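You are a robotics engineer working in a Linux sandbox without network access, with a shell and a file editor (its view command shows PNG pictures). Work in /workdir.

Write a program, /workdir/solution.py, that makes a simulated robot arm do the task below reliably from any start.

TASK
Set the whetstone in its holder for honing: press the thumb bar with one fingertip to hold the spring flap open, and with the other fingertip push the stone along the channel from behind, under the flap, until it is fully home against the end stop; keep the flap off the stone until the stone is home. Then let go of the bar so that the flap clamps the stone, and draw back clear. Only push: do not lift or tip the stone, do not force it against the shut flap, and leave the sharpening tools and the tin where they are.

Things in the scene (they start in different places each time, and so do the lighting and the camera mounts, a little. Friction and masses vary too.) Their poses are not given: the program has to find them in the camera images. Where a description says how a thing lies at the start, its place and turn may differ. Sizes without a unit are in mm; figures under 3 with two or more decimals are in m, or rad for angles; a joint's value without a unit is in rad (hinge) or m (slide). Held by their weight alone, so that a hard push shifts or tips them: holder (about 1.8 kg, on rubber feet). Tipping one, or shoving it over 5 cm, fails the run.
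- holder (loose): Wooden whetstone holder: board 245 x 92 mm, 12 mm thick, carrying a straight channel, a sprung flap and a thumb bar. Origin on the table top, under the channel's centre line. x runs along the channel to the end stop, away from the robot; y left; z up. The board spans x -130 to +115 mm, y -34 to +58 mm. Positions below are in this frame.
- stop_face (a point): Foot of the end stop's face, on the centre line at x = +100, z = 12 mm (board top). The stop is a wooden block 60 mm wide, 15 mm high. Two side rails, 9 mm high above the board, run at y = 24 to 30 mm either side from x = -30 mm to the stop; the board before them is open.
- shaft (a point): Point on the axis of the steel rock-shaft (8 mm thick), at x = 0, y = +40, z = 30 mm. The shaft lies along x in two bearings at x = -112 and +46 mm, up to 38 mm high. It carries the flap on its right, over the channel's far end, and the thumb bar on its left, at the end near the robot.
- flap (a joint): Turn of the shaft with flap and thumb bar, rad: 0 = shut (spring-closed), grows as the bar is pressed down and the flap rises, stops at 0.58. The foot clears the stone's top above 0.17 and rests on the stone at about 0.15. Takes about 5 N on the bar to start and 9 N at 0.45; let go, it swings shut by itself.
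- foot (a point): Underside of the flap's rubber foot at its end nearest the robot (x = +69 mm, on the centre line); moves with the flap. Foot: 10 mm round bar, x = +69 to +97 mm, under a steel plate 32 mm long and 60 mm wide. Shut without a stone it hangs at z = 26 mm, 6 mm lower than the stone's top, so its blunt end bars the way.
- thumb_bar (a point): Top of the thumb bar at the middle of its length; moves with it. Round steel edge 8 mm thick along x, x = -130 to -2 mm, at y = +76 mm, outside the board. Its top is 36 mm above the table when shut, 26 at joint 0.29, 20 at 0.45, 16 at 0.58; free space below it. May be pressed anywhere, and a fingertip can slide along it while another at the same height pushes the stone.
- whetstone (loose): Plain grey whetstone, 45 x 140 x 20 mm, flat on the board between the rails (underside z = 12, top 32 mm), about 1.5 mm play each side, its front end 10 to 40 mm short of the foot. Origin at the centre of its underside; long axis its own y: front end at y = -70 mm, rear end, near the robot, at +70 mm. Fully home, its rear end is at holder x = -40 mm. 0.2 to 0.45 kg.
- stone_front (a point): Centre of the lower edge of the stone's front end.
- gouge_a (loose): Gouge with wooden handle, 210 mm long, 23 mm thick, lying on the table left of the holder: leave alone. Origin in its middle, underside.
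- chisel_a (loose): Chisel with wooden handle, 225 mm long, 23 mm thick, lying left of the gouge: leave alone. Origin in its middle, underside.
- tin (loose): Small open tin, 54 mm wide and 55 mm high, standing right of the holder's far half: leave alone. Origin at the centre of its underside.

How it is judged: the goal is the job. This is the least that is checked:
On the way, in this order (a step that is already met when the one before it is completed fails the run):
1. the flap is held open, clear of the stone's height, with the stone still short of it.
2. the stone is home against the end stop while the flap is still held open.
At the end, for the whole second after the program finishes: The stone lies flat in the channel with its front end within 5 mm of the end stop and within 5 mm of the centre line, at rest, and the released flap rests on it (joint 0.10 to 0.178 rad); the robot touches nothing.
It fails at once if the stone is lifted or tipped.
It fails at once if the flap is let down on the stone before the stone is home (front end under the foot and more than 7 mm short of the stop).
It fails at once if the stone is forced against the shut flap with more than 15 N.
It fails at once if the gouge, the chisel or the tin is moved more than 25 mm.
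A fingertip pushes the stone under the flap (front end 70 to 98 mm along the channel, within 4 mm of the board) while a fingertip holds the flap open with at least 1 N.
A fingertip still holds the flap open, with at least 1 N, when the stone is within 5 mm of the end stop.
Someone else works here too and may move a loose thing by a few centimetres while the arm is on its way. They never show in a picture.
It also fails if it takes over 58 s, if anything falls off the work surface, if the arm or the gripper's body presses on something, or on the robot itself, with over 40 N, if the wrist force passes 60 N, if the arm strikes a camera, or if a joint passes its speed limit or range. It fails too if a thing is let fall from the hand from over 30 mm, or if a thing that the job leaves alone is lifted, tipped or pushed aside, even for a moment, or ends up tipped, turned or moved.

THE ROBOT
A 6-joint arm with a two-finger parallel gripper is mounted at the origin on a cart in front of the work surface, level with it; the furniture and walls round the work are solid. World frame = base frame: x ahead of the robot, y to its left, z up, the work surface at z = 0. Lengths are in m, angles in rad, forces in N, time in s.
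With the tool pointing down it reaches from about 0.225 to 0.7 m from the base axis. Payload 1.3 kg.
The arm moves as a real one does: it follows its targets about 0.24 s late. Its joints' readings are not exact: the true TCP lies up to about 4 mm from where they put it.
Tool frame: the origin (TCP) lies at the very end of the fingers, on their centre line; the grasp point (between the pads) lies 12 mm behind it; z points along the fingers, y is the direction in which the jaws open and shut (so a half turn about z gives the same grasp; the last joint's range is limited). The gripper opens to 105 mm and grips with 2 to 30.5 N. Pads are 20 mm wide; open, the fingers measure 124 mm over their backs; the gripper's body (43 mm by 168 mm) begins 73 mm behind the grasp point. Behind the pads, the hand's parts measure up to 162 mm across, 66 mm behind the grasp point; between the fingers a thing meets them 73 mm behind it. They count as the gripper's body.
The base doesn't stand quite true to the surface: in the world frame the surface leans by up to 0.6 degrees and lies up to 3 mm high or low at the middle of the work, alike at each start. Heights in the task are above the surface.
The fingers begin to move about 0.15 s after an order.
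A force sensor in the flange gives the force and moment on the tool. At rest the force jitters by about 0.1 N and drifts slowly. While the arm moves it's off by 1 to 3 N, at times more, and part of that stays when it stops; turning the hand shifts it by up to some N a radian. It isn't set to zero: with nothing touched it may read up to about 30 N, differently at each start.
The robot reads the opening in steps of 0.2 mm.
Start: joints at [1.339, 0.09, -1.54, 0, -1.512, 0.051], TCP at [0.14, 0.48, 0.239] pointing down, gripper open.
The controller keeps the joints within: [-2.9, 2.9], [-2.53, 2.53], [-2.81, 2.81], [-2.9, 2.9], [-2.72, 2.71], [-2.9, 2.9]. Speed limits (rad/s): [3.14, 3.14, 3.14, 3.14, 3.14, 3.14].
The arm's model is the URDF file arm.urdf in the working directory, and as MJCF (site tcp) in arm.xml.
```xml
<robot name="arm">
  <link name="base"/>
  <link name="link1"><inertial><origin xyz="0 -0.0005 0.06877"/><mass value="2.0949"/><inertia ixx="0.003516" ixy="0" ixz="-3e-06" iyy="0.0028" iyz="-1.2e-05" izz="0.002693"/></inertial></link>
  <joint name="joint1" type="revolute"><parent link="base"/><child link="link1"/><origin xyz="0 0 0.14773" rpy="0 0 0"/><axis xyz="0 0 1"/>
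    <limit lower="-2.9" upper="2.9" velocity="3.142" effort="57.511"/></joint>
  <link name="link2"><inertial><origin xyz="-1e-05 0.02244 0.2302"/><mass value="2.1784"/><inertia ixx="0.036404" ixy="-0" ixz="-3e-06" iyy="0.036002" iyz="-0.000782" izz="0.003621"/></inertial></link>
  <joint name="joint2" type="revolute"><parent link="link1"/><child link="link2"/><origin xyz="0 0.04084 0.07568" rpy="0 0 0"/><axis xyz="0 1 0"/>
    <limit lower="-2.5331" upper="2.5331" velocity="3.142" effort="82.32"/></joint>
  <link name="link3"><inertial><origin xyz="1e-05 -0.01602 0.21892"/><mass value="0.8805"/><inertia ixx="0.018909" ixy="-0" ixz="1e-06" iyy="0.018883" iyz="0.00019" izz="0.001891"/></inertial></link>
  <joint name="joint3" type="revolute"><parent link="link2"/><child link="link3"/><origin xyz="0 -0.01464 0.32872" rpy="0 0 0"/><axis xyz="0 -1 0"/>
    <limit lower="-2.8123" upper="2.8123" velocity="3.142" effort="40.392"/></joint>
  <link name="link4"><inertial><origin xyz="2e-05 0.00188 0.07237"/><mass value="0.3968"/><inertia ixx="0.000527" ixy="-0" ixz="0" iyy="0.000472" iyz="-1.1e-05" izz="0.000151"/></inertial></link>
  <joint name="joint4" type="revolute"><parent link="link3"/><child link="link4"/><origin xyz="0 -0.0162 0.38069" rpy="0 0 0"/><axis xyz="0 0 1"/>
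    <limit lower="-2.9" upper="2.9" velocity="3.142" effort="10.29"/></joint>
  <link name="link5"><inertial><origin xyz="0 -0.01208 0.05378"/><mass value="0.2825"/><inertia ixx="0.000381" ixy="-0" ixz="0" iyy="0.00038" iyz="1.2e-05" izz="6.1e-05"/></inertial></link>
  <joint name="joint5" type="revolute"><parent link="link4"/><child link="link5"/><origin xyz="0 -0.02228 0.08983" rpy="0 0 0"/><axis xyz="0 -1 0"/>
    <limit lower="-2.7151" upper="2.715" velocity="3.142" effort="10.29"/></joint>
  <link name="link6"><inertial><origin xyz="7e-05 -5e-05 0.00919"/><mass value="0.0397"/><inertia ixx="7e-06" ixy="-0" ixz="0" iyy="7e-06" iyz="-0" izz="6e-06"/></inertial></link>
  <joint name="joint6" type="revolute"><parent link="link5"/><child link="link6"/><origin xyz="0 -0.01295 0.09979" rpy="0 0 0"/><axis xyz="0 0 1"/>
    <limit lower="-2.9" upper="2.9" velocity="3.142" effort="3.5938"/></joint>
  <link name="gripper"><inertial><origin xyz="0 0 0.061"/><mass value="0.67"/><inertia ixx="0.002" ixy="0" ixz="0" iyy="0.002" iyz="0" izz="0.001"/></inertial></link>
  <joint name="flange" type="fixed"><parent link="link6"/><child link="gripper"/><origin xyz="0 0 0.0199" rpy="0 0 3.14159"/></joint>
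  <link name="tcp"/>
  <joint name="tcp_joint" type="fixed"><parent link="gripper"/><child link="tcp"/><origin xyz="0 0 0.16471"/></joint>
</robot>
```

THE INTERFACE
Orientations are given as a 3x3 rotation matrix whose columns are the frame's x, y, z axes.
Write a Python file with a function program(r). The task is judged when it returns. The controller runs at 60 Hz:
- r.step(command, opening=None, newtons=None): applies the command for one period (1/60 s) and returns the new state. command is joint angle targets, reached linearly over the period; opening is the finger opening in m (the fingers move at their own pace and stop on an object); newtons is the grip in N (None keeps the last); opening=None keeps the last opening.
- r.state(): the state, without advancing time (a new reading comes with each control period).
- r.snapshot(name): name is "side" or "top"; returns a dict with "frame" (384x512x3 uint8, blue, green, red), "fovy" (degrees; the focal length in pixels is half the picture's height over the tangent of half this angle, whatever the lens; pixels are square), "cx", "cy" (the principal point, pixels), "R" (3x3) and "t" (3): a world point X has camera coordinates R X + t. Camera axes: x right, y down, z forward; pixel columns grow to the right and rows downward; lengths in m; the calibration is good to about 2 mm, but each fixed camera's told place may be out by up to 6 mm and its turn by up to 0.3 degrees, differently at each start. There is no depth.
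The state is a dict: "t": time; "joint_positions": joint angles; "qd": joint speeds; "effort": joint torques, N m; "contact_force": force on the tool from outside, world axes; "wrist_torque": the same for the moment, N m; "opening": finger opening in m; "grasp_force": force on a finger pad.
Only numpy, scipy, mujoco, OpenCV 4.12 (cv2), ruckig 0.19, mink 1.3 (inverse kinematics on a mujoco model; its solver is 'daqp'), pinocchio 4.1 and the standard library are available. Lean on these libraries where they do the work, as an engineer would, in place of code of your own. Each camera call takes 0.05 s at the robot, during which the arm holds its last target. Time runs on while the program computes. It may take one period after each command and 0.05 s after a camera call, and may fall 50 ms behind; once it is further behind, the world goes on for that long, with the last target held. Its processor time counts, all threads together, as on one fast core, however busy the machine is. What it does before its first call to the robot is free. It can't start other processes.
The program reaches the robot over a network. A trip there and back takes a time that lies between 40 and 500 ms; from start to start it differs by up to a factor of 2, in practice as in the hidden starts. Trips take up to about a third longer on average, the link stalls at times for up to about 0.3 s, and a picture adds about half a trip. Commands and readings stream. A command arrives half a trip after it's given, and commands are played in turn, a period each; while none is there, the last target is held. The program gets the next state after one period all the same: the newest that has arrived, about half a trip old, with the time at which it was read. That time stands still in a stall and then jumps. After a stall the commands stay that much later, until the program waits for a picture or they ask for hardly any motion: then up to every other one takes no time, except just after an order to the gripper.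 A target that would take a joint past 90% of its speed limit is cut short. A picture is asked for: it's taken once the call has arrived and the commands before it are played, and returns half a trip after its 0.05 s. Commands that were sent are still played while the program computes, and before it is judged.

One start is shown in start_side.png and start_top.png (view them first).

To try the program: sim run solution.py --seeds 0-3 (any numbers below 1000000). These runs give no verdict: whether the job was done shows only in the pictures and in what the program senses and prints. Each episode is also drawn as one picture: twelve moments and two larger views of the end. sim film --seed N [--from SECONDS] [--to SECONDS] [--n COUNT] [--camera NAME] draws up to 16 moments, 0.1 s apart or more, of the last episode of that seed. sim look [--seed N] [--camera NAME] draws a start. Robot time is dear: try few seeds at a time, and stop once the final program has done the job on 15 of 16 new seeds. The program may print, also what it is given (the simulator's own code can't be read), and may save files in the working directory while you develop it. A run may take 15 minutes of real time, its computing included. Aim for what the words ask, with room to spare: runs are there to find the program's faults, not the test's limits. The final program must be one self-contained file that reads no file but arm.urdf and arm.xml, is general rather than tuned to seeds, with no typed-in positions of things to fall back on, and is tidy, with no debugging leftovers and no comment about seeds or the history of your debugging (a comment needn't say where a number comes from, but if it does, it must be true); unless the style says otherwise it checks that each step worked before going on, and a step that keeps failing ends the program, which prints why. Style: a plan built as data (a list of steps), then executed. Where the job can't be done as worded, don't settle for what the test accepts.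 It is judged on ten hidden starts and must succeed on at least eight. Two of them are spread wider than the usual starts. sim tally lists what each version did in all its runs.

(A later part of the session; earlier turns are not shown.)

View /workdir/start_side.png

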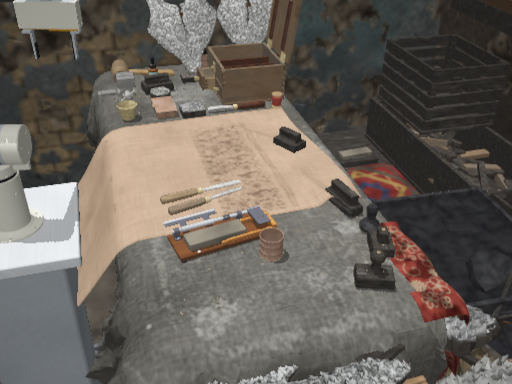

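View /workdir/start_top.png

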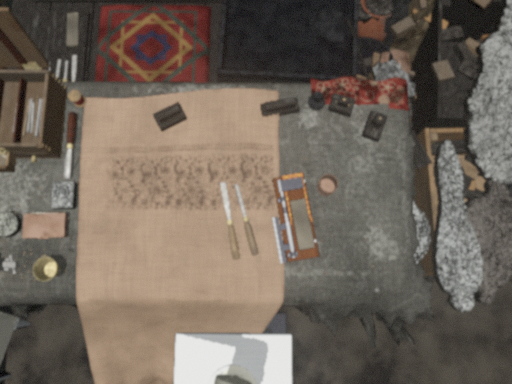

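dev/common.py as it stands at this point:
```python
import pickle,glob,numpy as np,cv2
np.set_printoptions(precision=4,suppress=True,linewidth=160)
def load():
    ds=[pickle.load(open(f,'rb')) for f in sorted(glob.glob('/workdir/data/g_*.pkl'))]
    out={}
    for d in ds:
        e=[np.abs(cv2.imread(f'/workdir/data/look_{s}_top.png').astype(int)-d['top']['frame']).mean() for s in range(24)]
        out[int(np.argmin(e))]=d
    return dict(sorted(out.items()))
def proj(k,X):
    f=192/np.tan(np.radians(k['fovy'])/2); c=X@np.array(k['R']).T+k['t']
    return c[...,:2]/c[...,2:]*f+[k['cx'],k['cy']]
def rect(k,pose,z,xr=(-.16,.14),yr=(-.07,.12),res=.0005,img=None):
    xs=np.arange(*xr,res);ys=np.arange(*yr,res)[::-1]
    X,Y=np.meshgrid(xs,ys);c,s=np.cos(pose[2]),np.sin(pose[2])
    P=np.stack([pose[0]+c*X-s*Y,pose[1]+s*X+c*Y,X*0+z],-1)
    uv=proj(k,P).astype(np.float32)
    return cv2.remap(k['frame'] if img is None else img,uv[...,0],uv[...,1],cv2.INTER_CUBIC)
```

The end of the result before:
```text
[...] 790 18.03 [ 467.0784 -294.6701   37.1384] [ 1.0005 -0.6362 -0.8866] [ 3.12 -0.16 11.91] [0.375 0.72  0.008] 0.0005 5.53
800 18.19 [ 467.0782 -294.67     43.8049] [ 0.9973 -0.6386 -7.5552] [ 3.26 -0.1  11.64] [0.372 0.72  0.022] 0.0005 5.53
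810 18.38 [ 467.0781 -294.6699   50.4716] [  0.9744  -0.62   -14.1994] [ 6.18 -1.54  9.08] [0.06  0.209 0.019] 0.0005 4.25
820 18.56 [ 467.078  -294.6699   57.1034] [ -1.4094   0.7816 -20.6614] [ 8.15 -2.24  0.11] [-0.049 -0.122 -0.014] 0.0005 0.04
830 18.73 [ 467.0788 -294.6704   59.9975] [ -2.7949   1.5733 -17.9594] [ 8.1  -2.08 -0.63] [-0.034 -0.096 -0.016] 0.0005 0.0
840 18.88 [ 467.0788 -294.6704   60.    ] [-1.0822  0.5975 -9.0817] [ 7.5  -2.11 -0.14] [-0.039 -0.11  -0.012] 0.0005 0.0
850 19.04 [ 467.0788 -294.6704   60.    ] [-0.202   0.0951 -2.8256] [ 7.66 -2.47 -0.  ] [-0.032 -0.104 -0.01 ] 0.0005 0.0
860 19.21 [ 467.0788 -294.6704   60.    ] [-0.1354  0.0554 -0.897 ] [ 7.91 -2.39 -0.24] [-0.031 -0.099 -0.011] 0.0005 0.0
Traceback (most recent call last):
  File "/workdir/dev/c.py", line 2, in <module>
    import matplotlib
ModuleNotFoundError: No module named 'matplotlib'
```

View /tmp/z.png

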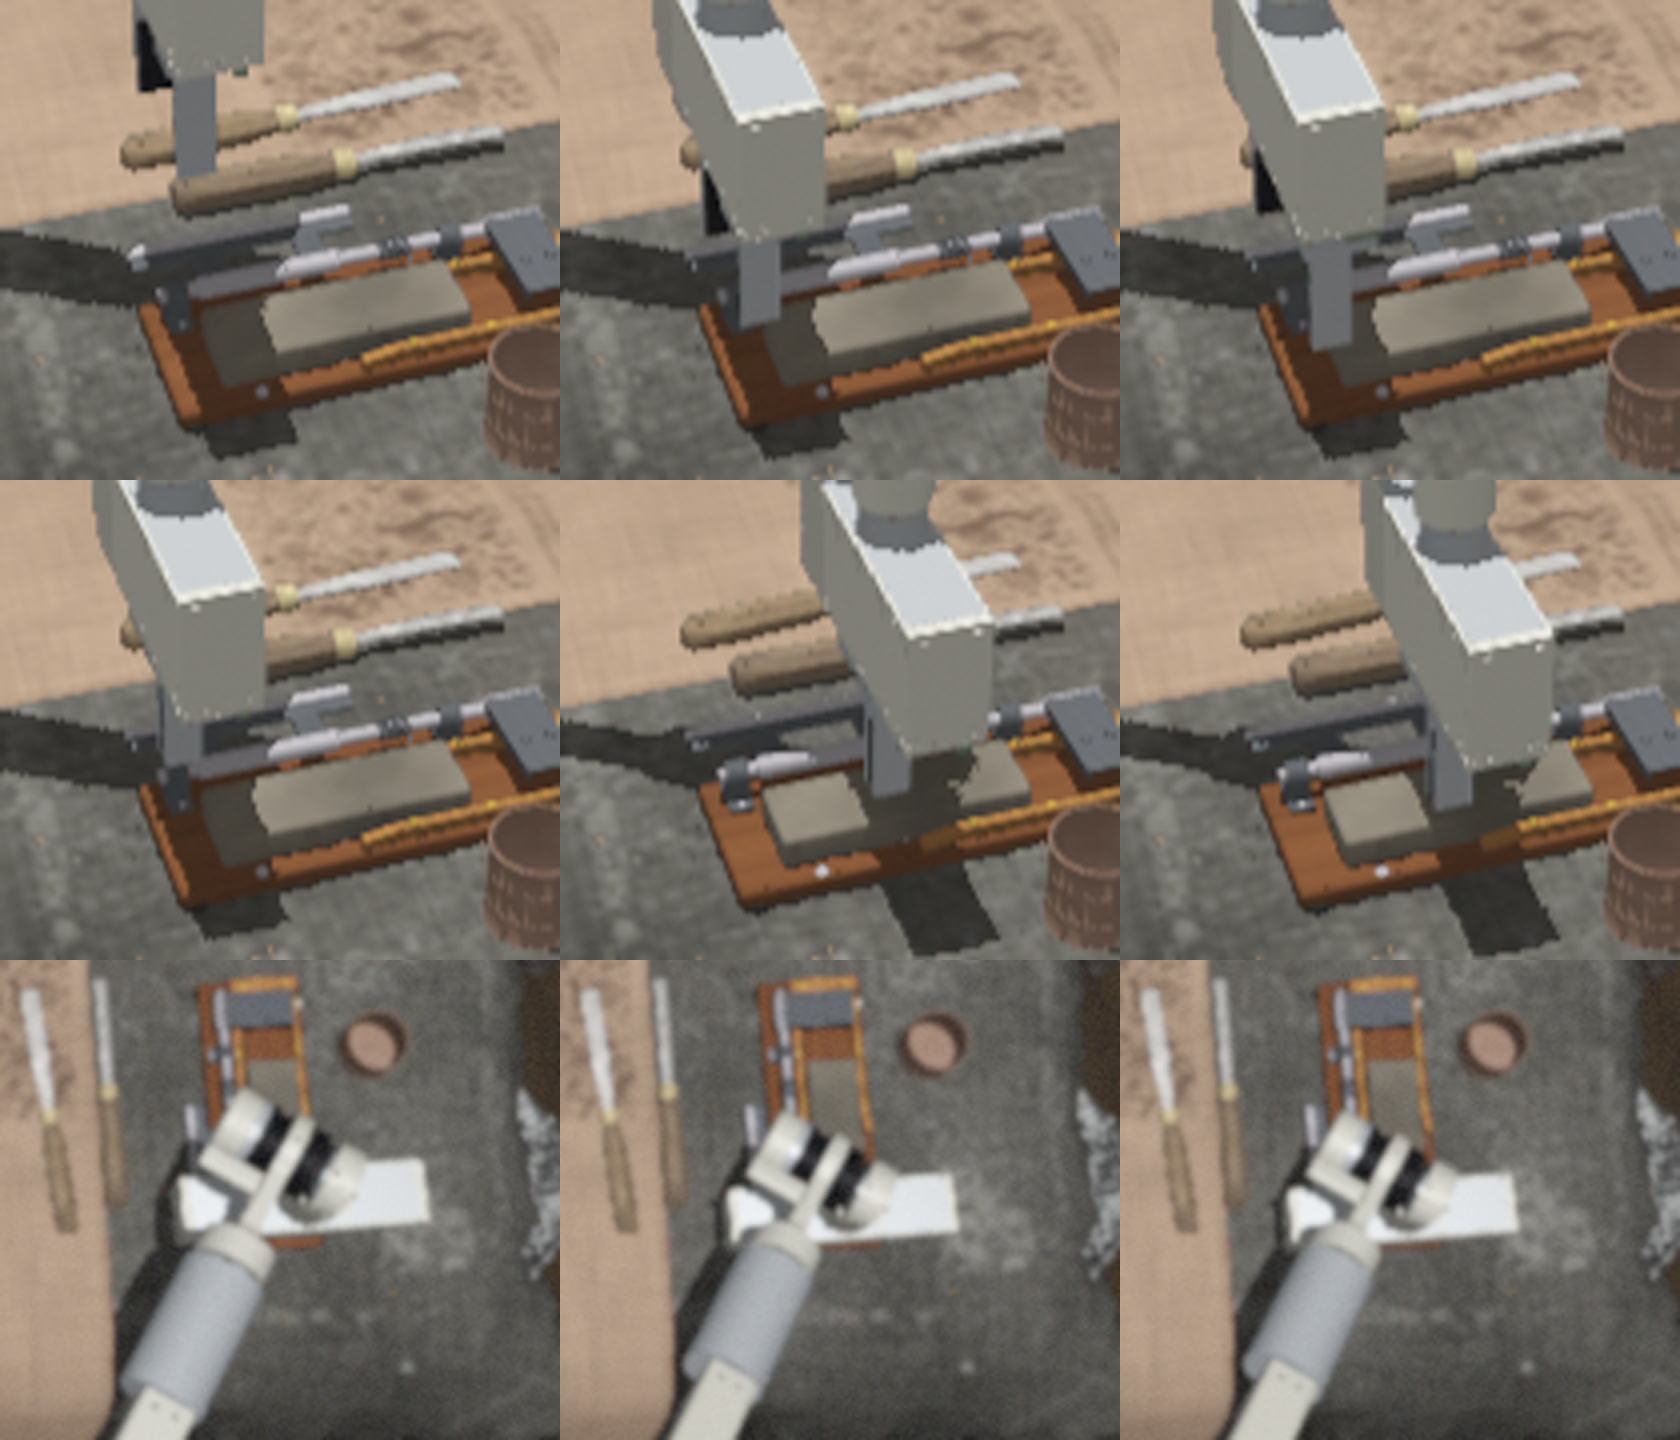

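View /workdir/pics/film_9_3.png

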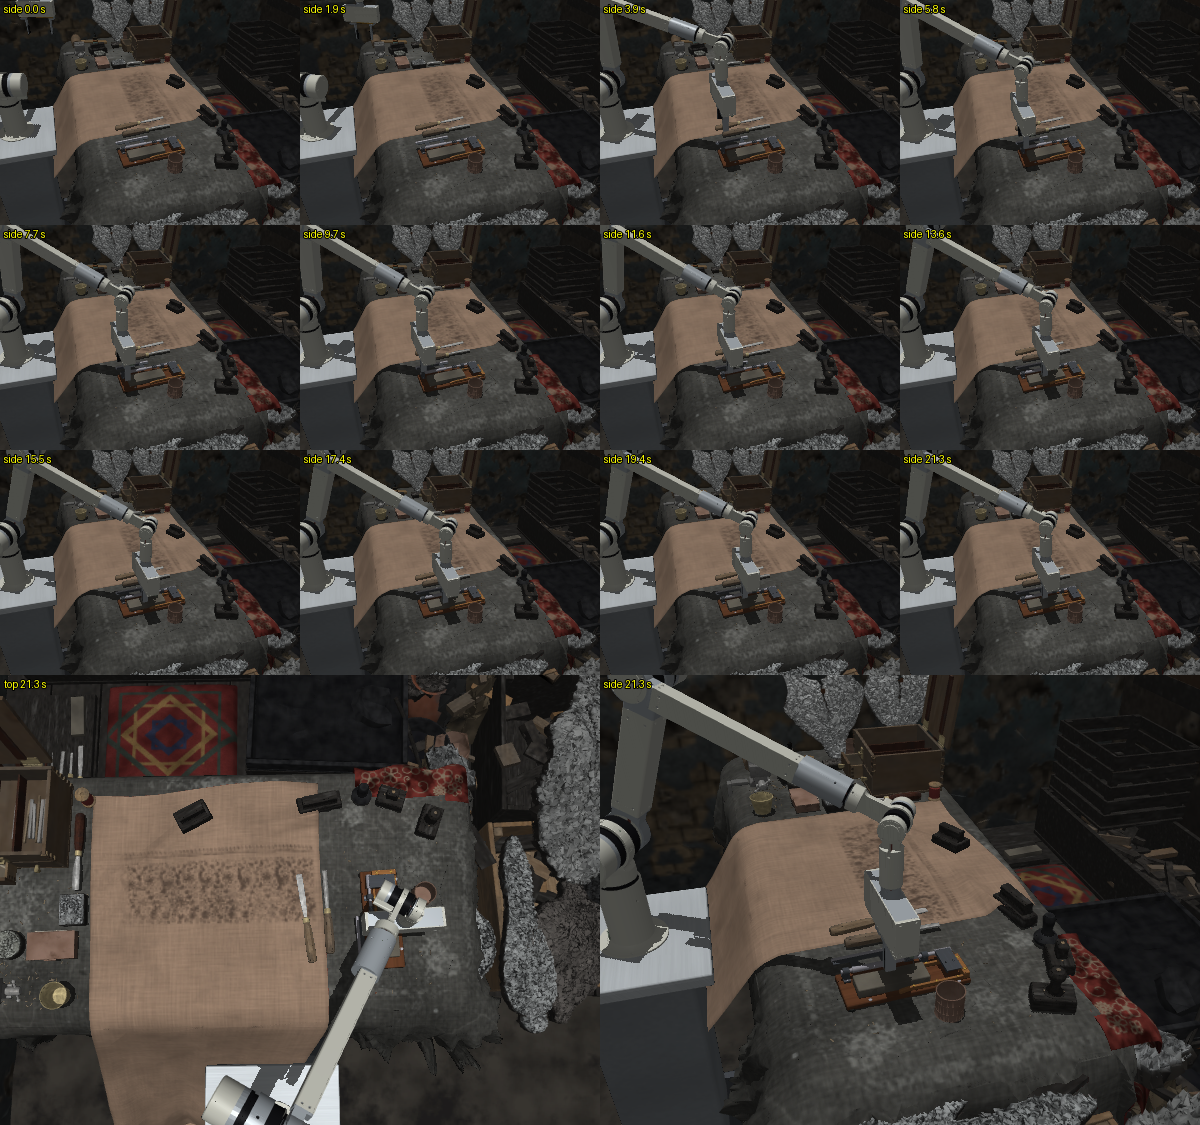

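```bash
cd /workdir; cat > solution.py <<'E'
"""Set the whetstone in its holder.

The cameras find the holder and the stone. Two light touches (the stone's top, the side of the
thumb bar) take out the error between cameras and arm. Then the left fingertip holds the bar down
while the right one pushes the stone until the end stop is felt.

Units are m, rad, N and s, except in the drawing of the holder, which is in mm.
"""
from collections import Counter, deque, namedtuple

import cv2
import mink
import mujoco
import numpy as np
from ruckig import InputParameter, Ruckig, Trajectory
from scipy.spatial.transform import Rotation

MM = 1e-3
PERIOD = 1 / 60
X, Y, Z = np.eye(3)

# The holder, in its own frame.
STOP_X = 100 * MM
FOOT_X = 69 * MM
STONE_LENGTH = 140 * MM
STONE_TOP = 32 * MM
BAR_SIDE_Y = 80 * MM
SHAFT = np.array([0, 40, 30]) * MM
FLAP_ON_STONE = 0.15

# The hand.
PAD_HALF_WIDTH = 10 * MM
FINGER_THICKNESS = 9.5 * MM
WIDE_OPEN = 104 * MM
GENTLE_GRIP, FIRM_GRIP = 2.0, 30.0

# How the job is done; positions are in the holder's frame.
SKEW = np.radians(15)       # puts the left finger ahead, so that it is well on the bar from the start
HIGH_Z = 150 * MM
CLEAR_Z = 55 * MM           # above the whole holder, whatever the height error
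SKIM_Z = 42 * MM            # above bar and bearings, once the height has been felt
GAUGE_Z = 27 * MM           # below the bar's widest point, above the tools
PRESS_Y = 74.5 * MM
PRESS_Z = 24 * MM           # flap about 0.34 rad open, 8 mm of finger behind the stone
PRESS_FLAP = 0.34
PUSH_OPENING = (PRESS_Y - PAD_HALF_WIDTH * np.sin(SKEW)) / np.cos(SKEW) - FINGER_THICKNESS / 2
DOUBT = 13 * MM             # allowance for the error between cameras and arm
CREEP = 4 * MM              # speed towards a hard contact
BUMP_FORCE = 12.0
TRIES = 3


class Failed(Exception):
    """A step did not have its effect."""


def require(condition, why):
    if not condition:
        raise Failed(why)


def turn(axis, angle):
    return Rotation.from_rotvec(axis * angle).as_matrix()


# ---------------------------------------------------------------- a drawing of the holder

COLOURS = {                 # rough BGR, for the search; the fit takes its colours from the picture
    "board": (40, 75, 125), "board side": (25, 45, 75),
    "rail": (60, 130, 195), "rail side": (40, 85, 135),
    "stone": (115, 130, 135), "stone side": (70, 80, 82),
    "steel": (195, 190, 185), "plate": (120, 110, 105), "dark": (80, 75, 70),
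}
LABELS = {name: i + 1 for i, name in enumerate(COLOURS)}


def box(x0, x1, y0, y1, z0, z1):
    return np.array([[x, y, z] for z in (z0, z1) for y in (y0, y1) for x in (x0, x1)]) * MM


def rod(x0, x1, y, z, radius):
    return np.array([[x, y + radius * np.cos(a), z + radius * np.sin(a)]
                     for x in (x0, x1) for a in np.arange(12) * np.pi / 6]) * MM


def block(name, corners):
    return [(name + " side", corners), (name, corners[4:])]


def rail(side):
    straight = box(-10, 100, 24 * side, 30 * side, 12, 21)
    mouth = box(-30, -10, 24 * side, 30 * side, 12, 21)
    mouth[::2, 1] += 4 * MM * side
    return block("rail", straight) + block("rail", mouth)


def bearing(x):
    return [("dark", np.vstack([rod(x - 6, x + 6, 40, 30, 8), box(x - 6, x + 6, 32, 48, 12, 12)]))]


BOARD = block("board", box(-130, 115, -34, 58, 2, 12))
THUMB_BAR = [("plate", box(-128, -4, 61, 75, 25, 27)), ("plate", box(-98, -82, 40, 62, 25, 27)),
             ("plate", box(-39, -23, 40, 62, 25, 27)), ("steel", rod(-130, -2, 76, 32, 4))]
BEHIND_STONE = (rail(1)
                + [("steel", rod(-121, 101, 40, 30, 4)), ("steel", rod(-101, -19, 40, 30, 6)),
                   ("dark", rod(5, 22, 40, 30, 6))]
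                + bearing(-112) + bearing(46) + block("rail", box(100, 113, -30, 30, 12, 27)))
STONE = block("stone", box(-140, 0, -22.5, 22.5, 12, 32))
RIGHT_RAIL = rail(-1)
FLAP = [("dark", rod(69, 97, 0, 31, 5)), ("plate", box(68, 100, -22, 38, 36, 39))]


def holder_shapes(view):
    """Convex parts in the world, far to near, for view = (x, y, yaw, stone's front x, flap)."""
    x, y, yaw, stone_front, flap = view
    rock, heading = turn(X, -flap), turn(Z, yaw)

    def rocked(parts):
        return [(name, (points - SHAFT) @ rock.T + SHAFT) for name, points in parts]

    stone = [(name, points + stone_front * X) for name, points in STONE]
    parts = BOARD + rocked(THUMB_BAR) + BEHIND_STONE + stone + RIGHT_RAIL + rocked(FLAP)
    return [(name, points @ heading.T + (x, y, 0)) for name, points in parts]


def hand_shapes(tcp, axes, opening):
    """Outlines of the fingers, the gripper's body and the wrist, in the world."""
    gap = opening / MM / 2
    parts = [box(-12, 12, gap, gap + 10, 0, 85), box(-12, 12, -gap - 10, -gap, 0, 85),
             box(-22, 22, -84, 84, 78, 165), box(-35, 35, -35, 35, 165, 300)]
    return [points @ axes.T + tcp for points in parts]


# ---------------------------------------------------------------- vision

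def smooth(image, sigma):
    return cv2.GaussianBlur(image, (0, 0), sigma)


class Picture:
    """A snapshot, and the means to match the holder's drawing to it."""

    SOFTNESS = {"top": 1.0, "side": 0.5}    # blur of the lens, pixels
    OVERSAMPLE = 4
    NUDGES = np.array([1 * MM, 1 * MM, 0.01, 1.5 * MM, 0.03])

    def __init__(self, robot, camera, hidden_by=()):
        shot = robot.snapshot(camera)
        self.frame = shot["frame"].astype(np.float32)
        self.size = np.array(self.frame.shape[1::-1])
        self.R, self.t = np.array(shot["R"]), np.array(shot["t"])
        self.eye = -self.R.T @ self.t
        self.focal = self.size[1] / 2 / np.tan(np.radians(shot["fovy"]) / 2)
        self.centre = np.array([shot["cx"], shot["cy"]])
        self.softness = self.SOFTNESS[camera]
        hidden = np.zeros(self.frame.shape[:2], np.uint8)
        for points in hidden_by:
            cv2.fillConvexPoly(hidden, cv2.convexHull(self.project(points).astype(np.int32)), 1)
        self.visible = cv2.dilate(hidden, np.ones((7, 7), np.uint8)) == 0

    def project(self, points):
        local = points @ self.R.T + self.t
        return local[..., :2] / local[..., 2:] * self.focal + self.centre

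    def middle_on_table(self):
        return (self.eye - self.R[2] * self.eye[2] / self.R[2, 2])[:2]

    def coverage(self, view, corner, size, sigma):
        """The share of each pixel of a window that each colour of the drawing covers."""
        n = self.OVERSAMPLE
        labels = np.zeros(size[::-1] * n, np.uint8)
        for name, points in holder_shapes(view):
            outline = ((self.project(points) - corner + 0.5) * n - 0.5) * 16
            cv2.fillConvexPoly(labels, cv2.convexHull(outline.round().astype(np.int32)),
                               LABELS[name], shift=4)
        layers = [cv2.resize(cv2.compare(labels, label, cv2.CMP_EQ), size.tolist(),
                             interpolation=cv2.INTER_AREA) for label in LABELS.values()]
        return smooth(cv2.merge(layers).astype(np.float32) / 255, sigma)

    def plan_view(self, image, origin, yaw, xs, ys):
        """An image resampled on a grid at the holder's middle height."""
        grid = np.stack(np.broadcast_arrays(xs, ys[:, None], 20 * MM), axis=-1)
        pixels = self.project(grid @ turn(Z, yaw).T + (*origin, 0)).astype(np.float32)
        return cv2.remap(image, pixels, None, cv2.INTER_LINEAR, borderMode=cv2.BORDER_REPLICATE)

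    def search(self, guess, reach, swing):
        """The view within reach and swing of a guess that correlates best with the picture."""
        def features(image):
            level = np.log(image + 15)
            return np.dstack([level[..., 2] - level[..., 0], 0.3 * level.mean(axis=-1)])

        cell = 3 * MM
        xs, ys = np.arange(-129, 115, 3) * MM, np.arange(-33, 58, 3) * MM
        drawing = self.coverage(guess, np.zeros(2), self.size, 1.0) @ np.float32(list(COLOURS.values()))
        template = self.plan_view(features(drawing), guess[:2], guess[2], xs, ys)
        image = features(smooth(self.frame, 0.7))
        pad = int(reach / cell)
        wide = [v[0] + cell * np.arange(-pad, len(v) + pad) for v in (xs, ys)]
        matches = []
        for yaw in guess[2] + np.linspace(-swing, swing, 2 * int(swing / 0.07) + 1):
            scores = cv2.matchTemplate(self.plan_view(image, guess[:2], yaw, *wide), template,
                                       cv2.TM_CCOEFF_NORMED)
            _, score, _, at = cv2.minMaxLoc(scores)
            shift = turn(Z, yaw)[:2, :2] @ (np.array(at) - pad) * cell
            matches.append((score, *(guess[:2] + shift), yaw))
        score, *pose = max(matches)
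        require(score > 0.45, f"the holder is not to be seen (best match {score:.2f})")
        return np.array([*pose, *guess[3:]])

    def find_stone(self, view):
        """The view with the stone put where the channel shows a grey stretch of its length."""
        xs, ys = np.arange(-150, 68) * MM, np.arange(-16, 8, 2) * MM
        level = np.log(self.frame + 15)
        redness = self.plan_view(level[..., 2] - level[..., 0], view[:2], view[2], xs, ys)
        seen = self.plan_view(np.float32(self.visible), view[:2], view[2], xs, ys)
        greyness = (np.clip(0.5 - redness, -0.25, 0.25) * seen).sum(axis=0) * (xs > -130 * MM)
        fronts = np.arange(0, 101) * MM
        sums = [greyness[(xs > front - STONE_LENGTH) & (xs < front)].sum() for front in fronts]
        return np.array([*view[:3], fronts[np.argmax(sums)], view[4]])

    def fit(self, view):
        """Refine a view by robust Gauss-Newton on the pixels; colours and shadows are left free."""
        view = np.array(view)
        outline = self.project(np.vstack([points for _, points in holder_shapes(view)]))
        low = np.maximum(outline.min(axis=0) - 10, 0).astype(int)
        high = np.minimum(outline.max(axis=0) + 10, self.size).astype(int)
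        require(all(high - low > 30), "the holder is out of the picture")
        window = np.s_[low[1]:high[1], low[0]:high[0]]
        image, visible = smooth(self.frame[window], 0.7), self.visible[window]

        def draw(at):
            return self.coverage(at, low, high - low, np.hypot(self.softness, 0.7))

        for _ in range(10):
            cover = draw(view)
            filled = cover.sum(axis=-1, keepdims=True)
            bare = np.float32((filled[..., 0] < 0.02) & visible)
            ground = smooth(image * bare[..., None], 3) / (smooth(bare, 3)[..., None] + 1e-6)
            holder = image - ground * (1 - filled)
            usable = np.float32((filled[..., 0] >= 0.02) & visible)
            weight, light = usable, np.ones_like(filled)
            for _ in range(4):
                basis = (cover * light).reshape(-1, len(LABELS))
                weighted = basis.T * weight.ravel()
                colours = np.linalg.solve(weighted @ basis + np.eye(len(LABELS), dtype=np.float32) / 100,
                                          weighted @ holder.reshape(-1, 3))
                paint = cover @ colours
                light = ((smooth(weight * (paint * holder).sum(axis=-1), 3) + 10)
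                         / (smooth(weight * (paint * paint).sum(axis=-1), 3) + 10))[..., None]
                residual = holder - light * paint
                error = (residual ** 2).sum(axis=-1)
                weight = usable / (1 + error / (3 * np.median(error[usable > 0]) + 20))
            root = np.sqrt(weight)[..., None]
            slopes = []
            for nudge in np.diag(self.NUDGES):
                change = (draw(view + nudge) - draw(view - nudge)) / 2
                slope = light * (change @ colours) - change.sum(axis=-1, keepdims=True) * ground
                slopes.append((slope * root).ravel())
            slopes = np.array(slopes)
            move = np.linalg.solve(slopes @ slopes.T + 10 * np.eye(len(view)),
                                   slopes @ (residual * root).ravel())
            view += np.clip(2 * move, -3, 3) * self.NUDGES
            if np.abs(move).max() < 0.05:
                break
        return view

    def locate(self, guess, reach, swing):
        return self.fit(self.find_stone(self.search(np.array(guess), reach, swing)))


def triangulate(sightings):
    """The point that best agrees with (eye, point seen on the table) rays and with the table."""
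    rows, values = [Z[None]], [[0.0]]
    for eye, point in sightings:
        ray = (point - eye) / np.linalg.norm(point - eye)
        rows.append(np.eye(3) - np.outer(ray, ray))
        values.append(rows[-1] @ point)
    return np.linalg.lstsq(np.vstack(rows), np.concatenate(values), rcond=None)[0]


# ---------------------------------------------------------------- the arm

def profile(start, goal, speed, acceleration):
    """A jerk-limited motion from rest to rest, one point per control period."""
    n = len(start)
    request, path = InputParameter(n), Trajectory(n)
    request.current_position, request.target_position = list(start), list(goal)
    request.max_velocity = [speed] * n
    request.max_acceleration = [acceleration] * n
    request.max_jerk = [8 * acceleration] * n
    Ruckig(n).calculate(request, path)
    times = np.append(np.arange(PERIOD, path.duration, PERIOD), path.duration)
    return [np.array(path.at_time(t)[0]) for t in times]


class Arm:
    """Moves the hand, fingers down. The hand's axes: x ahead, y to the left finger, z up."""

    TOOL_TO_HAND = np.diag([1.0, -1.0, -1.0])

    def __init__(self, robot):
        self.robot = robot
        self.model = mink.Configuration(mujoco.MjModel.from_xml_path("arm.xml"))
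        self.task = mink.FrameTask("tcp", "site", position_cost=1.0, orientation_cost=0.3)
        self.readings = deque([robot.state()], maxlen=120)
        self.joints = np.array(self.state["joint_positions"])
        self.target, self.axes = self.pose()
        self.opening, self.grip = WIDE_OPEN, FIRM_GRIP
        self.zero = self.state["contact_force"]

    @property
    def state(self):
        return self.readings[-1]

    def pose(self, state=None):
        """The measured TCP and hand axes."""
        self.model.update(np.array((state or self.state)["joint_positions"]))
        tcp = self.model.get_transform_frame_to_world("tcp", "site")
        return tcp.translation(), tcp.rotation().as_matrix() @ self.TOOL_TO_HAND

    def recent(self, seconds):
        return [s for s in self.readings if s["t"] >= self.state["t"] - seconds]

    def force(self, seconds=0.05):
        return np.mean([s["contact_force"] for s in self.recent(seconds)], axis=0) - self.zero

    def tare(self):
        self.zero = self.zero + self.force(0.15)

    def solve(self, position, axes):
        self.model.update(self.joints)
        self.task.set_target(mink.SE3.from_rotation_and_translation(
            mink.SO3.from_matrix(axes @ self.TOOL_TO_HAND), position))
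        for _ in range(80):
            change = mink.solve_ik(self.model, [self.task], 1.0, "daqp", damping=1e-5)
            self.model.integrate_inplace(change / max(1.0, np.abs(change).max() / 0.2), 1.0)
            if np.abs(self.task.compute_error(self.model)).max() < 2e-5:
                return self.model.q
        raise Failed(f"{position.round(3)} is out of reach")

    def tick(self):
        state = self.robot.step(self.joints, self.opening, self.grip)
        if state["t"] > self.state["t"]:
            self.readings.append(state)

    def command(self, position):
        self.joints, self.target = self.solve(position, self.axes), position
        self.tick()

    def wait(self, seconds, until=lambda: False):
        end = self.state["t"] + seconds
        while self.state["t"] < end:
            self.tick()
            if until():
                return True
        return False

    def swing(self, position, axes):
        """Move in joint space."""
        for self.joints in profile(self.joints, self.solve(position, axes), 1.3, 2.5):
            self.tick()
        self.target, self.axes = position, axes

    def line(self, goal, speed, until=lambda: False, trim=lambda: 0.0):
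        """Move straight, with trim() added; True if until() cut the motion short."""
        start = self.target
        length = max(np.linalg.norm(goal - start), 1e-6)
        for (done,) in profile([0.0], [length], speed, 0.4):
            self.command(start + (goal - start) * done / length + trim())
            if until():
                return True
        return False

    def arrive(self):
        """Wait until the hand has caught up with its target."""
        def there():
            return (np.linalg.norm(self.pose()[0] - self.target) < 0.6 * MM
                    and abs(self.state["opening"] - self.opening) < 1.5 * MM)
        require(self.wait(2.5, there), "the hand is held up short of its target")

    def set_fingers(self, opening, grip=FIRM_GRIP):
        self.opening, self.grip = opening, grip


# ---------------------------------------------------------------- the steps

def pushing_edge(opening):
    """Leading edge of the right pad, in the hand's frame."""
    return np.array([PAD_HALF_WIDTH, -opening / 2, 0])


def gauging_edge(opening):
    """Leading edge of the left pad."""
    return np.array([PAD_HALF_WIDTH, opening / 2, 0])


def pressing_tip(opening):
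    """Middle of the left fingertip."""
    return np.array([0, (opening + FINGER_THICKNESS) / 2, 0])


class Job:
    """What is known of the holder, and the steps that act on it."""

    def __init__(self, robot):
        self.robot = robot
        self.arm = Arm(robot)
        self.view = None            # x, y, yaw, stone's front, flap, as the side camera has them
        self.shift = np.zeros(3)    # from the side camera's place for the holder to the arm's
        self.twist = 0.0            # the same for its yaw

    # The holder's frame.

    @property
    def axes(self):
        return turn(Z, self.view[2] + self.twist)

    @property
    def hand_axes(self):
        return self.axes @ turn(Z, -SKEW)

    @property
    def origin(self):
        return self.shift + (*self.view[:2], 0)

    @property
    def stone_rear(self):
        return self.view[3] - STONE_LENGTH

    def tcp_for(self, place, hand_point=np.zeros(3)):
        """The TCP that puts a point of the hand at a place in the holder's frame."""
        return self.origin + self.axes @ place - self.hand_axes @ hand_point

    def where(self, hand_point=np.zeros(3)):
        """The measured place of a point of the hand, in the holder's frame."""
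        tcp, axes = self.arm.pose()
        return self.axes.T @ (tcp + axes @ hand_point - self.origin)

    def force(self, seconds=0.05):
        return self.axes.T @ self.arm.force(seconds)

    # Shared actions.

    def look(self, flap=0.0):
        """A new view from the side camera, with the hand left out."""
        hand = hand_shapes(*self.arm.pose(), self.arm.state["opening"])
        return Picture(self.robot, "side", hand).locate([*self.view[:4], flap], 70 * MM, 0.3)

    def stand_at(self, aim):
        """Go to the TCP that aim() gives, and follow the holder or stone if they were moved."""
        for _ in range(TRIES):
            self.arm.swing(aim(), self.hand_axes)
            self.arm.arrive()
            view = self.look()
            if np.all(np.abs(view - self.view)[:4] < (3 * MM, 3 * MM, 0.025, 4 * MM)):
                return
            self.view = view
        raise Failed("the holder does not stay in one place")

    def lower(self, height, speed):
        """Go straight down or up through what should be free space."""
        goal = np.array([*self.arm.target[:2], self.origin[2] + height])
        bumped = self.arm.line(goal, speed, lambda: self.force()[2] > BUMP_FORCE)
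        require(not bumped, "the hand bumped into something")
        self.arm.arrive()

    def rise(self, height=CLEAR_Z, speed=0.08):
        target = self.arm.target
        self.arm.line(np.array([*target[:2], max(target[2], self.origin[2] + height)]), speed)

    def slide(self, distance, speed, until=lambda: False):
        """Move along the channel, steering the left fingertip so that the arm's give is made up."""
        trim = np.zeros(3)

        def steer():
            error = (0, PRESS_Y, PRESS_Z) - self.where(pressing_tip(PUSH_OPENING))
            trim[1:] += np.clip(error[1:], -2 * MM, 2 * MM) * 0.6 * PERIOD
            return self.axes @ trim

        def stop():
            require(self.force(0.3)[2] > 2.0, "the fingertip has lost the thumb bar")
            return until()

        return self.arm.line(self.arm.target + self.axes @ X * distance, speed, stop, steer)

    # Steps.

    def find_holder(self):
        top, side = Picture(self.robot, "top"), Picture(self.robot, "side")
        above = top.locate([*top.middle_on_table(), 0, FOOT_X / 2, 0], 0.4, 1.0)
        self.view = side.locate(above, 40 * MM, 0.1)
        on_table = np.array([*self.view[:2], 0])
        self.shift = triangulate([(top.eye, np.array([*above[:2], 0])), (side.eye, on_table)]) - on_table
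        self.twist = above[2] - self.view[2]
        require(np.linalg.norm(self.shift) < 30 * MM and abs(self.twist) < 0.1,
                "the cameras disagree about the holder")

    def go_over_stone(self):
        def over(height):
            return self.tcp_for((self.stone_rear + 0.4 * STONE_LENGTH, 0, height))

        self.arm.set_fingers(1 * MM)
        if self.arm.target[2] > HIGH_Z:
            self.arm.swing(over(HIGH_Z), self.hand_axes)
        self.stand_at(lambda: over(CLEAR_Z))

    def feel_height(self):
        """Touch the top of the stone."""
        self.arm.tare()
        self.lower(STONE_TOP + 10 * MM, 0.04)
        self.arm.tare()
        floor = self.arm.target - 24 * MM * Z
        while True:
            touched = self.arm.line(floor, CREEP, lambda: self.force()[2] > 2.5)
            require(touched, "the stone's top was not felt")
            self.arm.line(self.arm.target + 1 * MM * Z, 0.02)
            self.arm.wait(0.7)
            if self.force(0.15)[2] > 2.5 and self.arm.pose()[0][2] - self.arm.target[2] > 0.5 * MM:
                break
        error = self.where()[2] - STONE_TOP
        require(abs(error) < 10 * MM, "the touch was not at the stone's height")
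        self.shift[2] += error
        self.rise(SKIM_Z + 4 * MM)

    def straddle_bar(self):
        """Lower the open hand: the right finger behind the stone, the left outside the bar."""
        def aim():
            tcp = self.tcp_for((0, BAR_SIDE_Y + DOUBT, SKIM_Z + 4 * MM), gauging_edge(WIDE_OPEN))
            pusher_x = (self.axes.T @ (tcp + self.hand_axes @ pushing_edge(WIDE_OPEN) - self.origin))[0]
            return tcp + self.axes @ X * (self.stone_rear - DOUBT - pusher_x)

        self.arm.set_fingers(WIDE_OPEN)
        self.stand_at(aim)
        self.arm.tare()
        try:
            self.lower(GAUGE_Z, 0.02)
        except Failed as failure:
            self.shift += self.axes @ (-0.4 * DOUBT, 0.5 * DOUBT, 0)
            raise Failed(f"no room beside the bar or behind the stone: {failure}")

    def feel_bar(self):
        """Close the fingers gently until the left one stops on the side of the bar."""
        narrowest = 55 * MM         # any less and the right finger could meet the bearing
        for (opening,) in profile([WIDE_OPEN], [narrowest], 0.04, 0.4):
            self.arm.set_fingers(opening, GENTLE_GRIP)
            self.arm.tick()
        self.arm.wait(0.9)
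        opening = self.arm.state["opening"]
        error = self.where(gauging_edge(opening))[1] - BAR_SIDE_Y
        self.shift += self.axes @ Y * error
        self.arm.set_fingers(min(opening + 10 * MM, WIDE_OPEN))
        self.arm.arrive()
        require(opening > narrowest + 2 * MM, "the side of the thumb bar was not felt")

    def press_bar(self):
        def aim(height):
            return self.tcp_for((self.stone_rear - DOUBT, 0, height), pushing_edge(PUSH_OPENING))

        self.lower(SKIM_Z, 0.05)
        self.arm.set_fingers(PUSH_OPENING)
        self.arm.line(aim(SKIM_Z), 0.04)
        self.arm.arrive()
        self.arm.wait(0.2)
        self.arm.tare()
        bumped = self.arm.line(aim(PRESS_Z - 1.5 * MM), 0.015, lambda: self.force()[2] > 1.3 * BUMP_FORCE)
        self.arm.wait(0.9)
        load, height = self.force(0.15)[2], self.where(pressing_tip(PUSH_OPENING))[2]
        require(not bumped and load < BUMP_FORCE and height < PRESS_Z + 3 * MM,
                "the hand was stopped before the flap was open")
        require(load > 3.0, "the fingertip missed the thumb bar")

    def stone_gap(self):
        """How far the stone is from the end stop, by the pushing finger's place."""
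        return STOP_X - STONE_LENGTH - self.where(pushing_edge(PUSH_OPENING))[0]

    def push_under_flap(self):
        jammed = self.slide(self.stone_gap() - 10 * MM, 0.02, lambda: -self.force()[0] > 18.0)
        require(not jammed, "the stone jammed in the channel")

    def push_home(self):
        """Creep on until the force rises above the sliding friction."""
        friction = -self.force(0.8)[0]
        while True:
            met = self.slide(self.stone_gap() + DOUBT + 4 * MM, CREEP,
                             lambda: -self.force(0.1)[0] > friction + 3.0)
            self.arm.wait(0.7)
            require(met, "the end stop was not felt")
            if -self.force(0.15)[0] > friction + 3.0:
                break
        require(self.stone_gap() < DOUBT, "the stone stopped short of the end stop")
        self.look(PRESS_FLAP)

    def release_bar(self):
        """Take the finger off the stone first, so that rising cannot lift it."""
        clear = self.axes.T @ (self.arm.pose()[0] - self.arm.target) - 6 * MM
        self.arm.line(self.arm.target + self.axes @ X * clear[0], 0.025)
        self.arm.wait(0.3)
        self.rise(SKIM_Z, 0.02)
        self.arm.arrive()

    def draw_back(self):
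        self.rise(HIGH_Z, 0.15)
        self.arm.swing(self.tcp_for((-130 * MM, 35 * MM, HIGH_Z)), self.hand_axes)
        self.arm.arrive()

    def inspect(self):
        *_, stone_front, flap = self.look(FLAP_ON_STONE)
        gap = STOP_X - stone_front
        require(gap < 5 * MM, f"the stone is seen {gap / MM:.0f} mm short of the end stop")
        require(abs(flap - FLAP_ON_STONE) < 0.08, f"the flap is seen at {flap:.2f} rad, not on the stone")


# ---------------------------------------------------------------- the plan

# After a failure the hand rises and the plan resumes at back_to; without one, the step is repeated
# where the hand stands, so that the flap is never let down on a stone that is not home.
Step = namedtuple("Step", "name action back_to", defaults=[None])

PLAN = [
    Step("find the holder", Job.find_holder),
    Step("go over the stone", Job.go_over_stone),
    Step("feel the height", Job.feel_height, back_to="go over the stone"),
    Step("straddle the bar", Job.straddle_bar, back_to="straddle the bar"),
    Step("feel the bar", Job.feel_bar, back_to="straddle the bar"),
    Step("press the bar", Job.press_bar, back_to="straddle the bar"),
    Step("push the stone under the flap", Job.push_under_flap),
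    Step("push the stone home", Job.push_home),
    Step("release the bar", Job.release_bar),
    Step("draw back", Job.draw_back),
    Step("inspect", Job.inspect),
]


def execute(plan, job):
    names = [step.name for step in plan]
    failures = Counter()
    index = 0
    while index < len(plan):
        step = plan[index]
        try:
            step.action(job)
            index += 1
        except Failed as failure:
            failures[step.name] += 1
            print(f"{step.name}: {failure}")
            if step.back_to:
                job.rise()
                index = names.index(step.back_to)
            if failures[step.name] == TRIES:
                print(f"Stopped: '{step.name}' failed {TRIES} times.")
                return
    print("The stone is home and clamped.")


def program(r):
    execute(PLAN, Job(r))
E
cat > dev/d.py <<'E'
from common import *
import sys,time;sys.path.insert(0,'..')
import solution as S
class Rb:
    def __init__(s,d):s.d=d
    def snapshot(s,c):return s.d[c]
D=load()
for s,d in D.items():
    t=time.process_time()
    top,side=S.Picture(Rb(d),'top'),S.Picture(Rb(d),'side')
    g=top.find_stone(top.search(np.array([*top.middle_on_table(),0,.035,0]),.4,1.));a=top.fit(g);t1=time.process_time()
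    g2=side.find_stone(side.search(a,.04,.1));v=side.fit(g2)
    print(s,a,a-g,'|',v-a,v-g2,round(t1-t,1),round(time.process_time()-t1,1))
    if s==3:v3=v
p,shots,log=pickle.load(open('../data/e_507.pkl','rb'))
import mujoco
m=mujoco.MjModel.from_xml_path('../arm.xml');dd=mujoco.MjData(m)
for tag,s,t,st in shots:
    dd.qpos[:]=st['joint_positions'];mujoco.mj_kinematics(m,dd)
    h=S.hand_shapes(dd.site_xpos[0],dd.site_xmat[0].reshape(3,3)@np.diag([1,-1,-1]),st['opening'])
    P=S.Picture(Rb({'side':s}),'side',h)
    g=P.find_stone(P.search(v3+[.03,-.02,.1,0,0],.07,.3));print(tag,g-v3,P.fit(g)-v3)
E
cd dev; OMP_NUM_THREADS=1 python3 d.py
```

```text
0 [ 0.5546 -0.1171 -0.298   0.054  -0.0864] [ 0.     -0.0007 -0.0123 -0.002  -0.0864] | [-0.0066  0.0015 -0.0176  0.0002 -0.0336] [-0.0009 -0.0003 -0.0176  0.0002 -0.0336] 4.9 1.3
1 [ 0.565  -0.006   0.2669  0.0422 -0.1218] [ 0.     -0.002  -0.0188 -0.0018 -0.1218] | [ 0.0075 -0.0105 -0.0242  0.0008  0.0511] [ 0.0015  0.0003 -0.0242 -0.001   0.0511] 5.8 3.9
2 [ 0.4725 -0.3256 -0.2447  0.0493 -0.0279] [-0.0023  0.0008 -0.0304  0.0013 -0.0279] | [-0.0006  0.0092 -0.0047 -0.0006 -0.0551] [ 0.0001 -0.0003 -0.0047 -0.0003 -0.0551] 5.8 1.7
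3 [ 0.5064 -0.2923  0.0541  0.0367 -0.059 ] [ 0.0007  0.0013 -0.0173 -0.0013 -0.059 ] | [ 0.0013  0.0032 -0.0139  0.001  -0.0266] [ 0.0014  0.0002 -0.0139 -0.0013 -0.0266] 4.0 1.6
4 [ 0.5838 -0.1964 -0.2539  0.0491 -0.1291] [-0.0003  0.0003  0.0318 -0.0019 -0.1291] | [ 0.0039 -0.0038 -0.0065 -0.     -0.0095] [-0.0019 -0.0023 -0.0065  0.0001 -0.0095] 4.3 1.9
5 [ 0.5135 -0.1928 -0.1279  0.0355 -0.1047] [ 0.002  -0.0014  0.015  -0.0035 -0.1047] | [ 0.0002  0.0062 -0.0067 -0.     -0.0612] [-0.001  -0.0027 -0.0067  0.0005 -0.0612] 4.3 1.9
6 [ 0.5008 -0.2279 -0.0709  0.0573 -0.0788] [ 0.0009 -0.0007  0.0006 -0.0027 -0.0788] | [ 0.0038  0.0099 -0.0153  0.0011 -0.0507] [-0.     -0.0019 -0.0153 -0.0006 -0.0507] 4.1 2.1
7 [ 0.5841 -0.1438 -0.1625  0.0414 -0.0997] [-0.0019 -0.0011 -0.0196  0.0004 -0.0997] | [-0.0057  0.0042 -0.0088  0.0004 -0.0615] [-0.0008 -0.0027 -0.0088 -0.0023 -0.0615] 4.3 1.6
start [-0.0015  0.002   0.025   0.0013  0.    ] [ 0.0002  0.      0.0003 -0.0002 -0.0004]
high [-0.0015  0.002   0.025   0.0003  0.    ] [-0.0003 -0.0001 -0.0006 -0.002  -0.0179]
low [-0.0015  0.002   0.025   0.0003  0.    ] [-0.0003  0.0001 -0.0004 -0.0019  0.0129]
open [-0.0015  0.002   0.025   0.0053  0.    ] [-0.0002  0.0001 -0.0013 -0.0017  0.0094]
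shut [-0.0015  0.002   0.025   0.0003  0.    ] [-0.      0.      0.0003 -0.0018  0.0104]
overstone [-0.0015  0.002   0.025   0.0013  0.    ] [ 0.0003 -0.0003 -0.0012 -0.0005 -0.1296]
touch [-0.0015  0.002   0.025   0.0063  0.    ] [ 0.0006 -0.0004  0.0034  0.0002 -0.1425]
up [-0.0015  0.002   0.025   0.0003  0.    ] [ 0.0004  0.     -0.0051 -0.0015 -0.1251]
```

```bash
cd /workdir/dev; cat > e.py <<'E'
from common import *
import sys,time;sys.path.insert(0,'..')
import solution as S
from solution import box,rod
class Rb:
    def __init__(s,d):s.d=d
    def snapshot(s,c):return s.d[c]
D=load();P=pickle.load(open('P.pkl','rb'));hs=S.holder_shapes
def shapes(v):
    fz,fy0,fy1,pz,py0=v[4:]
    S.THUMB_BAR=[("plate", box(-128, -4, py0, 75, pz-2, pz)), ("plate", box(-98, -82, 40, 62, pz-2, pz)),("plate", box(-39, -23, 40, 62, pz-2, pz)), ("steel", rod(-130, -2, 76, 32, 4))]
    S.FLAP=[("dark", rod(69, 97, 0, 31, 5)), ("plate", box(68, 100, fy0, fy1, fz-3, fz))]
    return hs([*v[:4],0])
S.holder_shapes=shapes
from multiprocessing import Pool
def f(a):
    s,c=a
    S.Picture.NUDGES=np.array([.001,.001,.01,.0015]+([1e-6,1,1,1e-6,1] if c=='top' else [1,1e-6,1e-6,1,1e-6]))
    return S.Picture(Rb(D[s]),c).fit([*P[s,c],36,-22,38,27,61])
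with Pool(4) as p:
  for c in('top','side'):
    r=np.array(p.map(f,[(s,c) for s in D]));print(r,np.median(r,0))
E
OMP_NUM_THREADS=1 python3 e.py
```

```text
[[  0.5545  -0.1171  -0.2971   0.0541  36.     -26.1184  38.2399  27.      63.8588]
 [  0.5651  -0.006    0.2694   0.0421  36.     -23.7303  38.5396  27.      64.5475]
 [  0.4727  -0.3256  -0.2435   0.0491  36.     -27.6824  37.3129  27.      64.7357]
 [  0.5064  -0.2924   0.0546   0.0366  36.     -24.1715  37.9489  27.      61.6557]
 [  0.5837  -0.1965  -0.2529   0.0492  36.     -23.7813  38.1853  27.      61.9376]
 [  0.5134  -0.1929  -0.1268   0.0356  36.     -23.375   37.741   27.      64.3503]
 [  0.5008  -0.2279  -0.0702   0.0573  36.     -23.8403  37.6724  27.      60.0178]
 [  0.5841  -0.1438  -0.1615   0.0414  36.     -23.7292  38.38    27.      63.8693]] [  0.5339  -0.1947  -0.1441   0.0456  36.     -23.8108  38.0671  27.      63.8641]
[[  0.5479  -0.1151  -0.3231   0.0545  38.3055 -22.      38.      33.0874  61.    ]
 [  0.5725  -0.0159   0.2398   0.0422  35.9745 -22.      38.      33.0846  61.    ]
 [  0.4721  -0.3155  -0.2593   0.0488  35.2494 -22.      38.      24.5207  61.    ]
 [  0.5077  -0.2884   0.0287   0.0377  35.3032 -22.      38.      24.3343  61.    ]
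 [  0.5877  -0.1998  -0.2694   0.0491  35.8721 -22.      38.      34.4024  61.    ]
 [  0.5133  -0.1866  -0.134    0.0358  37.84   -22.      38.      35.5085  61.    ]
 [  0.5046  -0.2168  -0.1022   0.0586  35.8132 -22.      38.      33.6836  61.    ]
 [  0.5783  -0.1394  -0.1717   0.0419  36.5883 -22.      38.      35.3373  61.    ]] [  0.5306  -0.1932  -0.1529   0.0455  35.9233 -22.      38.      33.3855  61.    ]
```

```bash
cd /workdir; python3 - <<'E'
s=open('solution.py').read()
s=s.replace('''box(-128, -4, 61, 75, 25, 27)), ("plate", box(-98, -82, 40, 62, 25, 27)),
             ("plate", box(-39, -23, 40, 62, 25, 27))''','''box(-128, -4, 63, 75, 28, 31)), ("plate", box(-98, -82, 40, 64, 28, 31)),
             ("plate", box(-39, -23, 40, 64, 28, 31))''').replace("box(68, 100, -22, 38, 36, 39)","box(68, 100, -23, 38, 33, 36)")
open('solution.py','w').write(s)
E
cat > dev/tail.py <<'E'


import pickle as _p, time as _t
_prog=program
def program(r):
    np.set_printoptions(precision=1,suppress=True,linewidth=200)
    L=[];SH=[];cur=[''];J=[None]
    class R:
        def state(s):return r.state()
        def step(s,q,o=None,n=None):
            st=r.step(q,o,n);L.append((cur[0],np.array(q),o,st));return st
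        def snapshot(s,c):
            k=r.snapshot(c);SH.append((cur[0],c,k,r.state()));return k
    job=Job(R());lk=job.look;FR=[]
    def look(*a):
        v=lk(*a);print('     look d',(v-job.view)[:3]*1e3,'stone %.1f flap %.2f'%(v[3]*1e3,v[4]));return v
    job.look=look
    def wrap(s):
        def f(j):
            cur[0]=s.name
            try:s.action(j)
            finally:
                if j.view is not None:
                    FR.append((s.name,j.origin,j.axes,j.arm.zero))
                    print('%5.1f %-14s'%(j.arm.state['t'],s.name[:14]),'tip',j.where(pressing_tip(j.arm.state['opening']))*1e3,'F',j.force(.15),'shift',j.shift*1e3,'w %.1f gap %.1f'%(j.arm.state['opening']*1e3,j.stone_gap()*1e3),(j.view*1e3 if 'find' in s.name else ''))
        return s._replace(action=f)
    execute([wrap(s) for s in PLAN],job)
    SH.append(('end','top',r.snapshot('top'),r.state()))
    n='data/r_%d_%d.pkl'%(job.view[0]*1e3,-job.view[1]*1e3);print(n)
    _p.dump((L,SH,FR),open(n,'wb'))
E
cat solution.py dev/tail.py > logged.py; sim run logged.py --seeds 0
```

```text
seed 0: ran (51.88 s, 7.17 s of it while the program computed)
  peaks (forces smoothed over 0.04 s; joint_speed as a share of its limit): {'wrist_N': 11.07, 'joint_speed': 0.41}
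  printed:
      0.0 find the holde tip [-625.6  448.3  236.9] F [0. 0. 0.] shift [ 3.2 -0.7  0.3] w 105.2 gap 493.6 [ 548.  -115.6 -313.2   54.1 -106.1]
         look d [  0.2   1.3 -17.4] stone 54.4 flap 0.02
      6.7 go over the st tip [-28.3   5.1  55.5] F [ 11.  -11.7   0.4] shift [ 3.2 -0.7  0.3] w 1.0 gap -11.0 
     12.3 feel the heigh tip [-27.7   5.2  32. ] F [-1.5 -0.2  6.5] shift [ 3.2 -0.7  3.9] w 1.0 gap -11.6 
         look d [0.2 0.  2.9] stone 51.9 flap -0.11
     16.1 straddle the b tip [-80.4 100.1  27.6] F [-0.5  0.6  0.3] shift [ 3.2 -0.7  3.9] w 103.9 gap 54.5 
     21.0 feel the bar   tip [-83.6  92.3  26.9] F [-0.2  0.1  0.2] shift [ 2.6 -2.7  3.9] w 79.6 gap 54.4 
    feel the bar: the hand is held up short of its target
         look d [-1.  -3.5 37.1] stone 51.8 flap -0.11
         look d [ 0.1  0.2 -3.2] stone 51.8 flap -0.11
     28.2 straddle the b tip [-82.7 100.1  27.6] F [-0.2 -0.2  0.7] shift [ 2.6 -2.7  3.9] w 103.9 gap 56.8 
     33.1 feel the bar   tip [-84.7  91.8  26.8] F [-0.  -0.2  0.7] shift [ 2.8 -1.9  3.9] w 87.3 gap 56.6 
    feel the bar: the hand is held up short of its target
         look d [-1.1 -5.9 47.5] stone 51.4 flap -0.11
         look d [-0.   0.2 -1. ] stone 51.4 flap -0.11
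     39.6 straddle the b tip [-83.2 100.1  27.5] F [0.  0.1 0.4] shift [ 2.8 -1.9  3.9] w 103.9 gap 57.3 
     42.5 feel the bar   tip [-85.5  91.3  26.9] F [-0.1 -0.   0.2] shift [ 2.9 -1.7  3.9] w 85.3 gap 57.0 
     47.4 press the bar  tip [-91.5  74.7  24.1] F [-4.3  2.1  7.4] shift [ 2.9 -1.7  3.9] w 69.7 gap 61.0 
     50.1 push the stone tip [-55.6  74.8  19.5] F [-6.3  4.7  1.4] shift [ 2.9 -1.7  3.9] w 69.7 gap 25.0 
    push the stone under the flap: the fingertip has lost the thumb bar
     50.1 push the stone tip [-55.3  74.8  19.5] F [-6.3  4.7  1.3] shift [ 2.9 -1.7  3.9] w 69.7 gap 24.7 
    push the stone under the flap: the fingertip has lost the thumb bar
     50.1 push the stone tip [-55.   74.8  19.5] F [-6.2  4.7  1.2] shift [ 2.9 -1.7  3.9] w 69.7 gap 24.3 
    push the stone under the flap: the fingertip has lost the thumb bar
    Stopped: 'push the stone under the flap' failed 3 times.
    data/r_546_125.pkl
seed 0 drawn, picture: /workdir/pics/film_10_0.png
1 run
```

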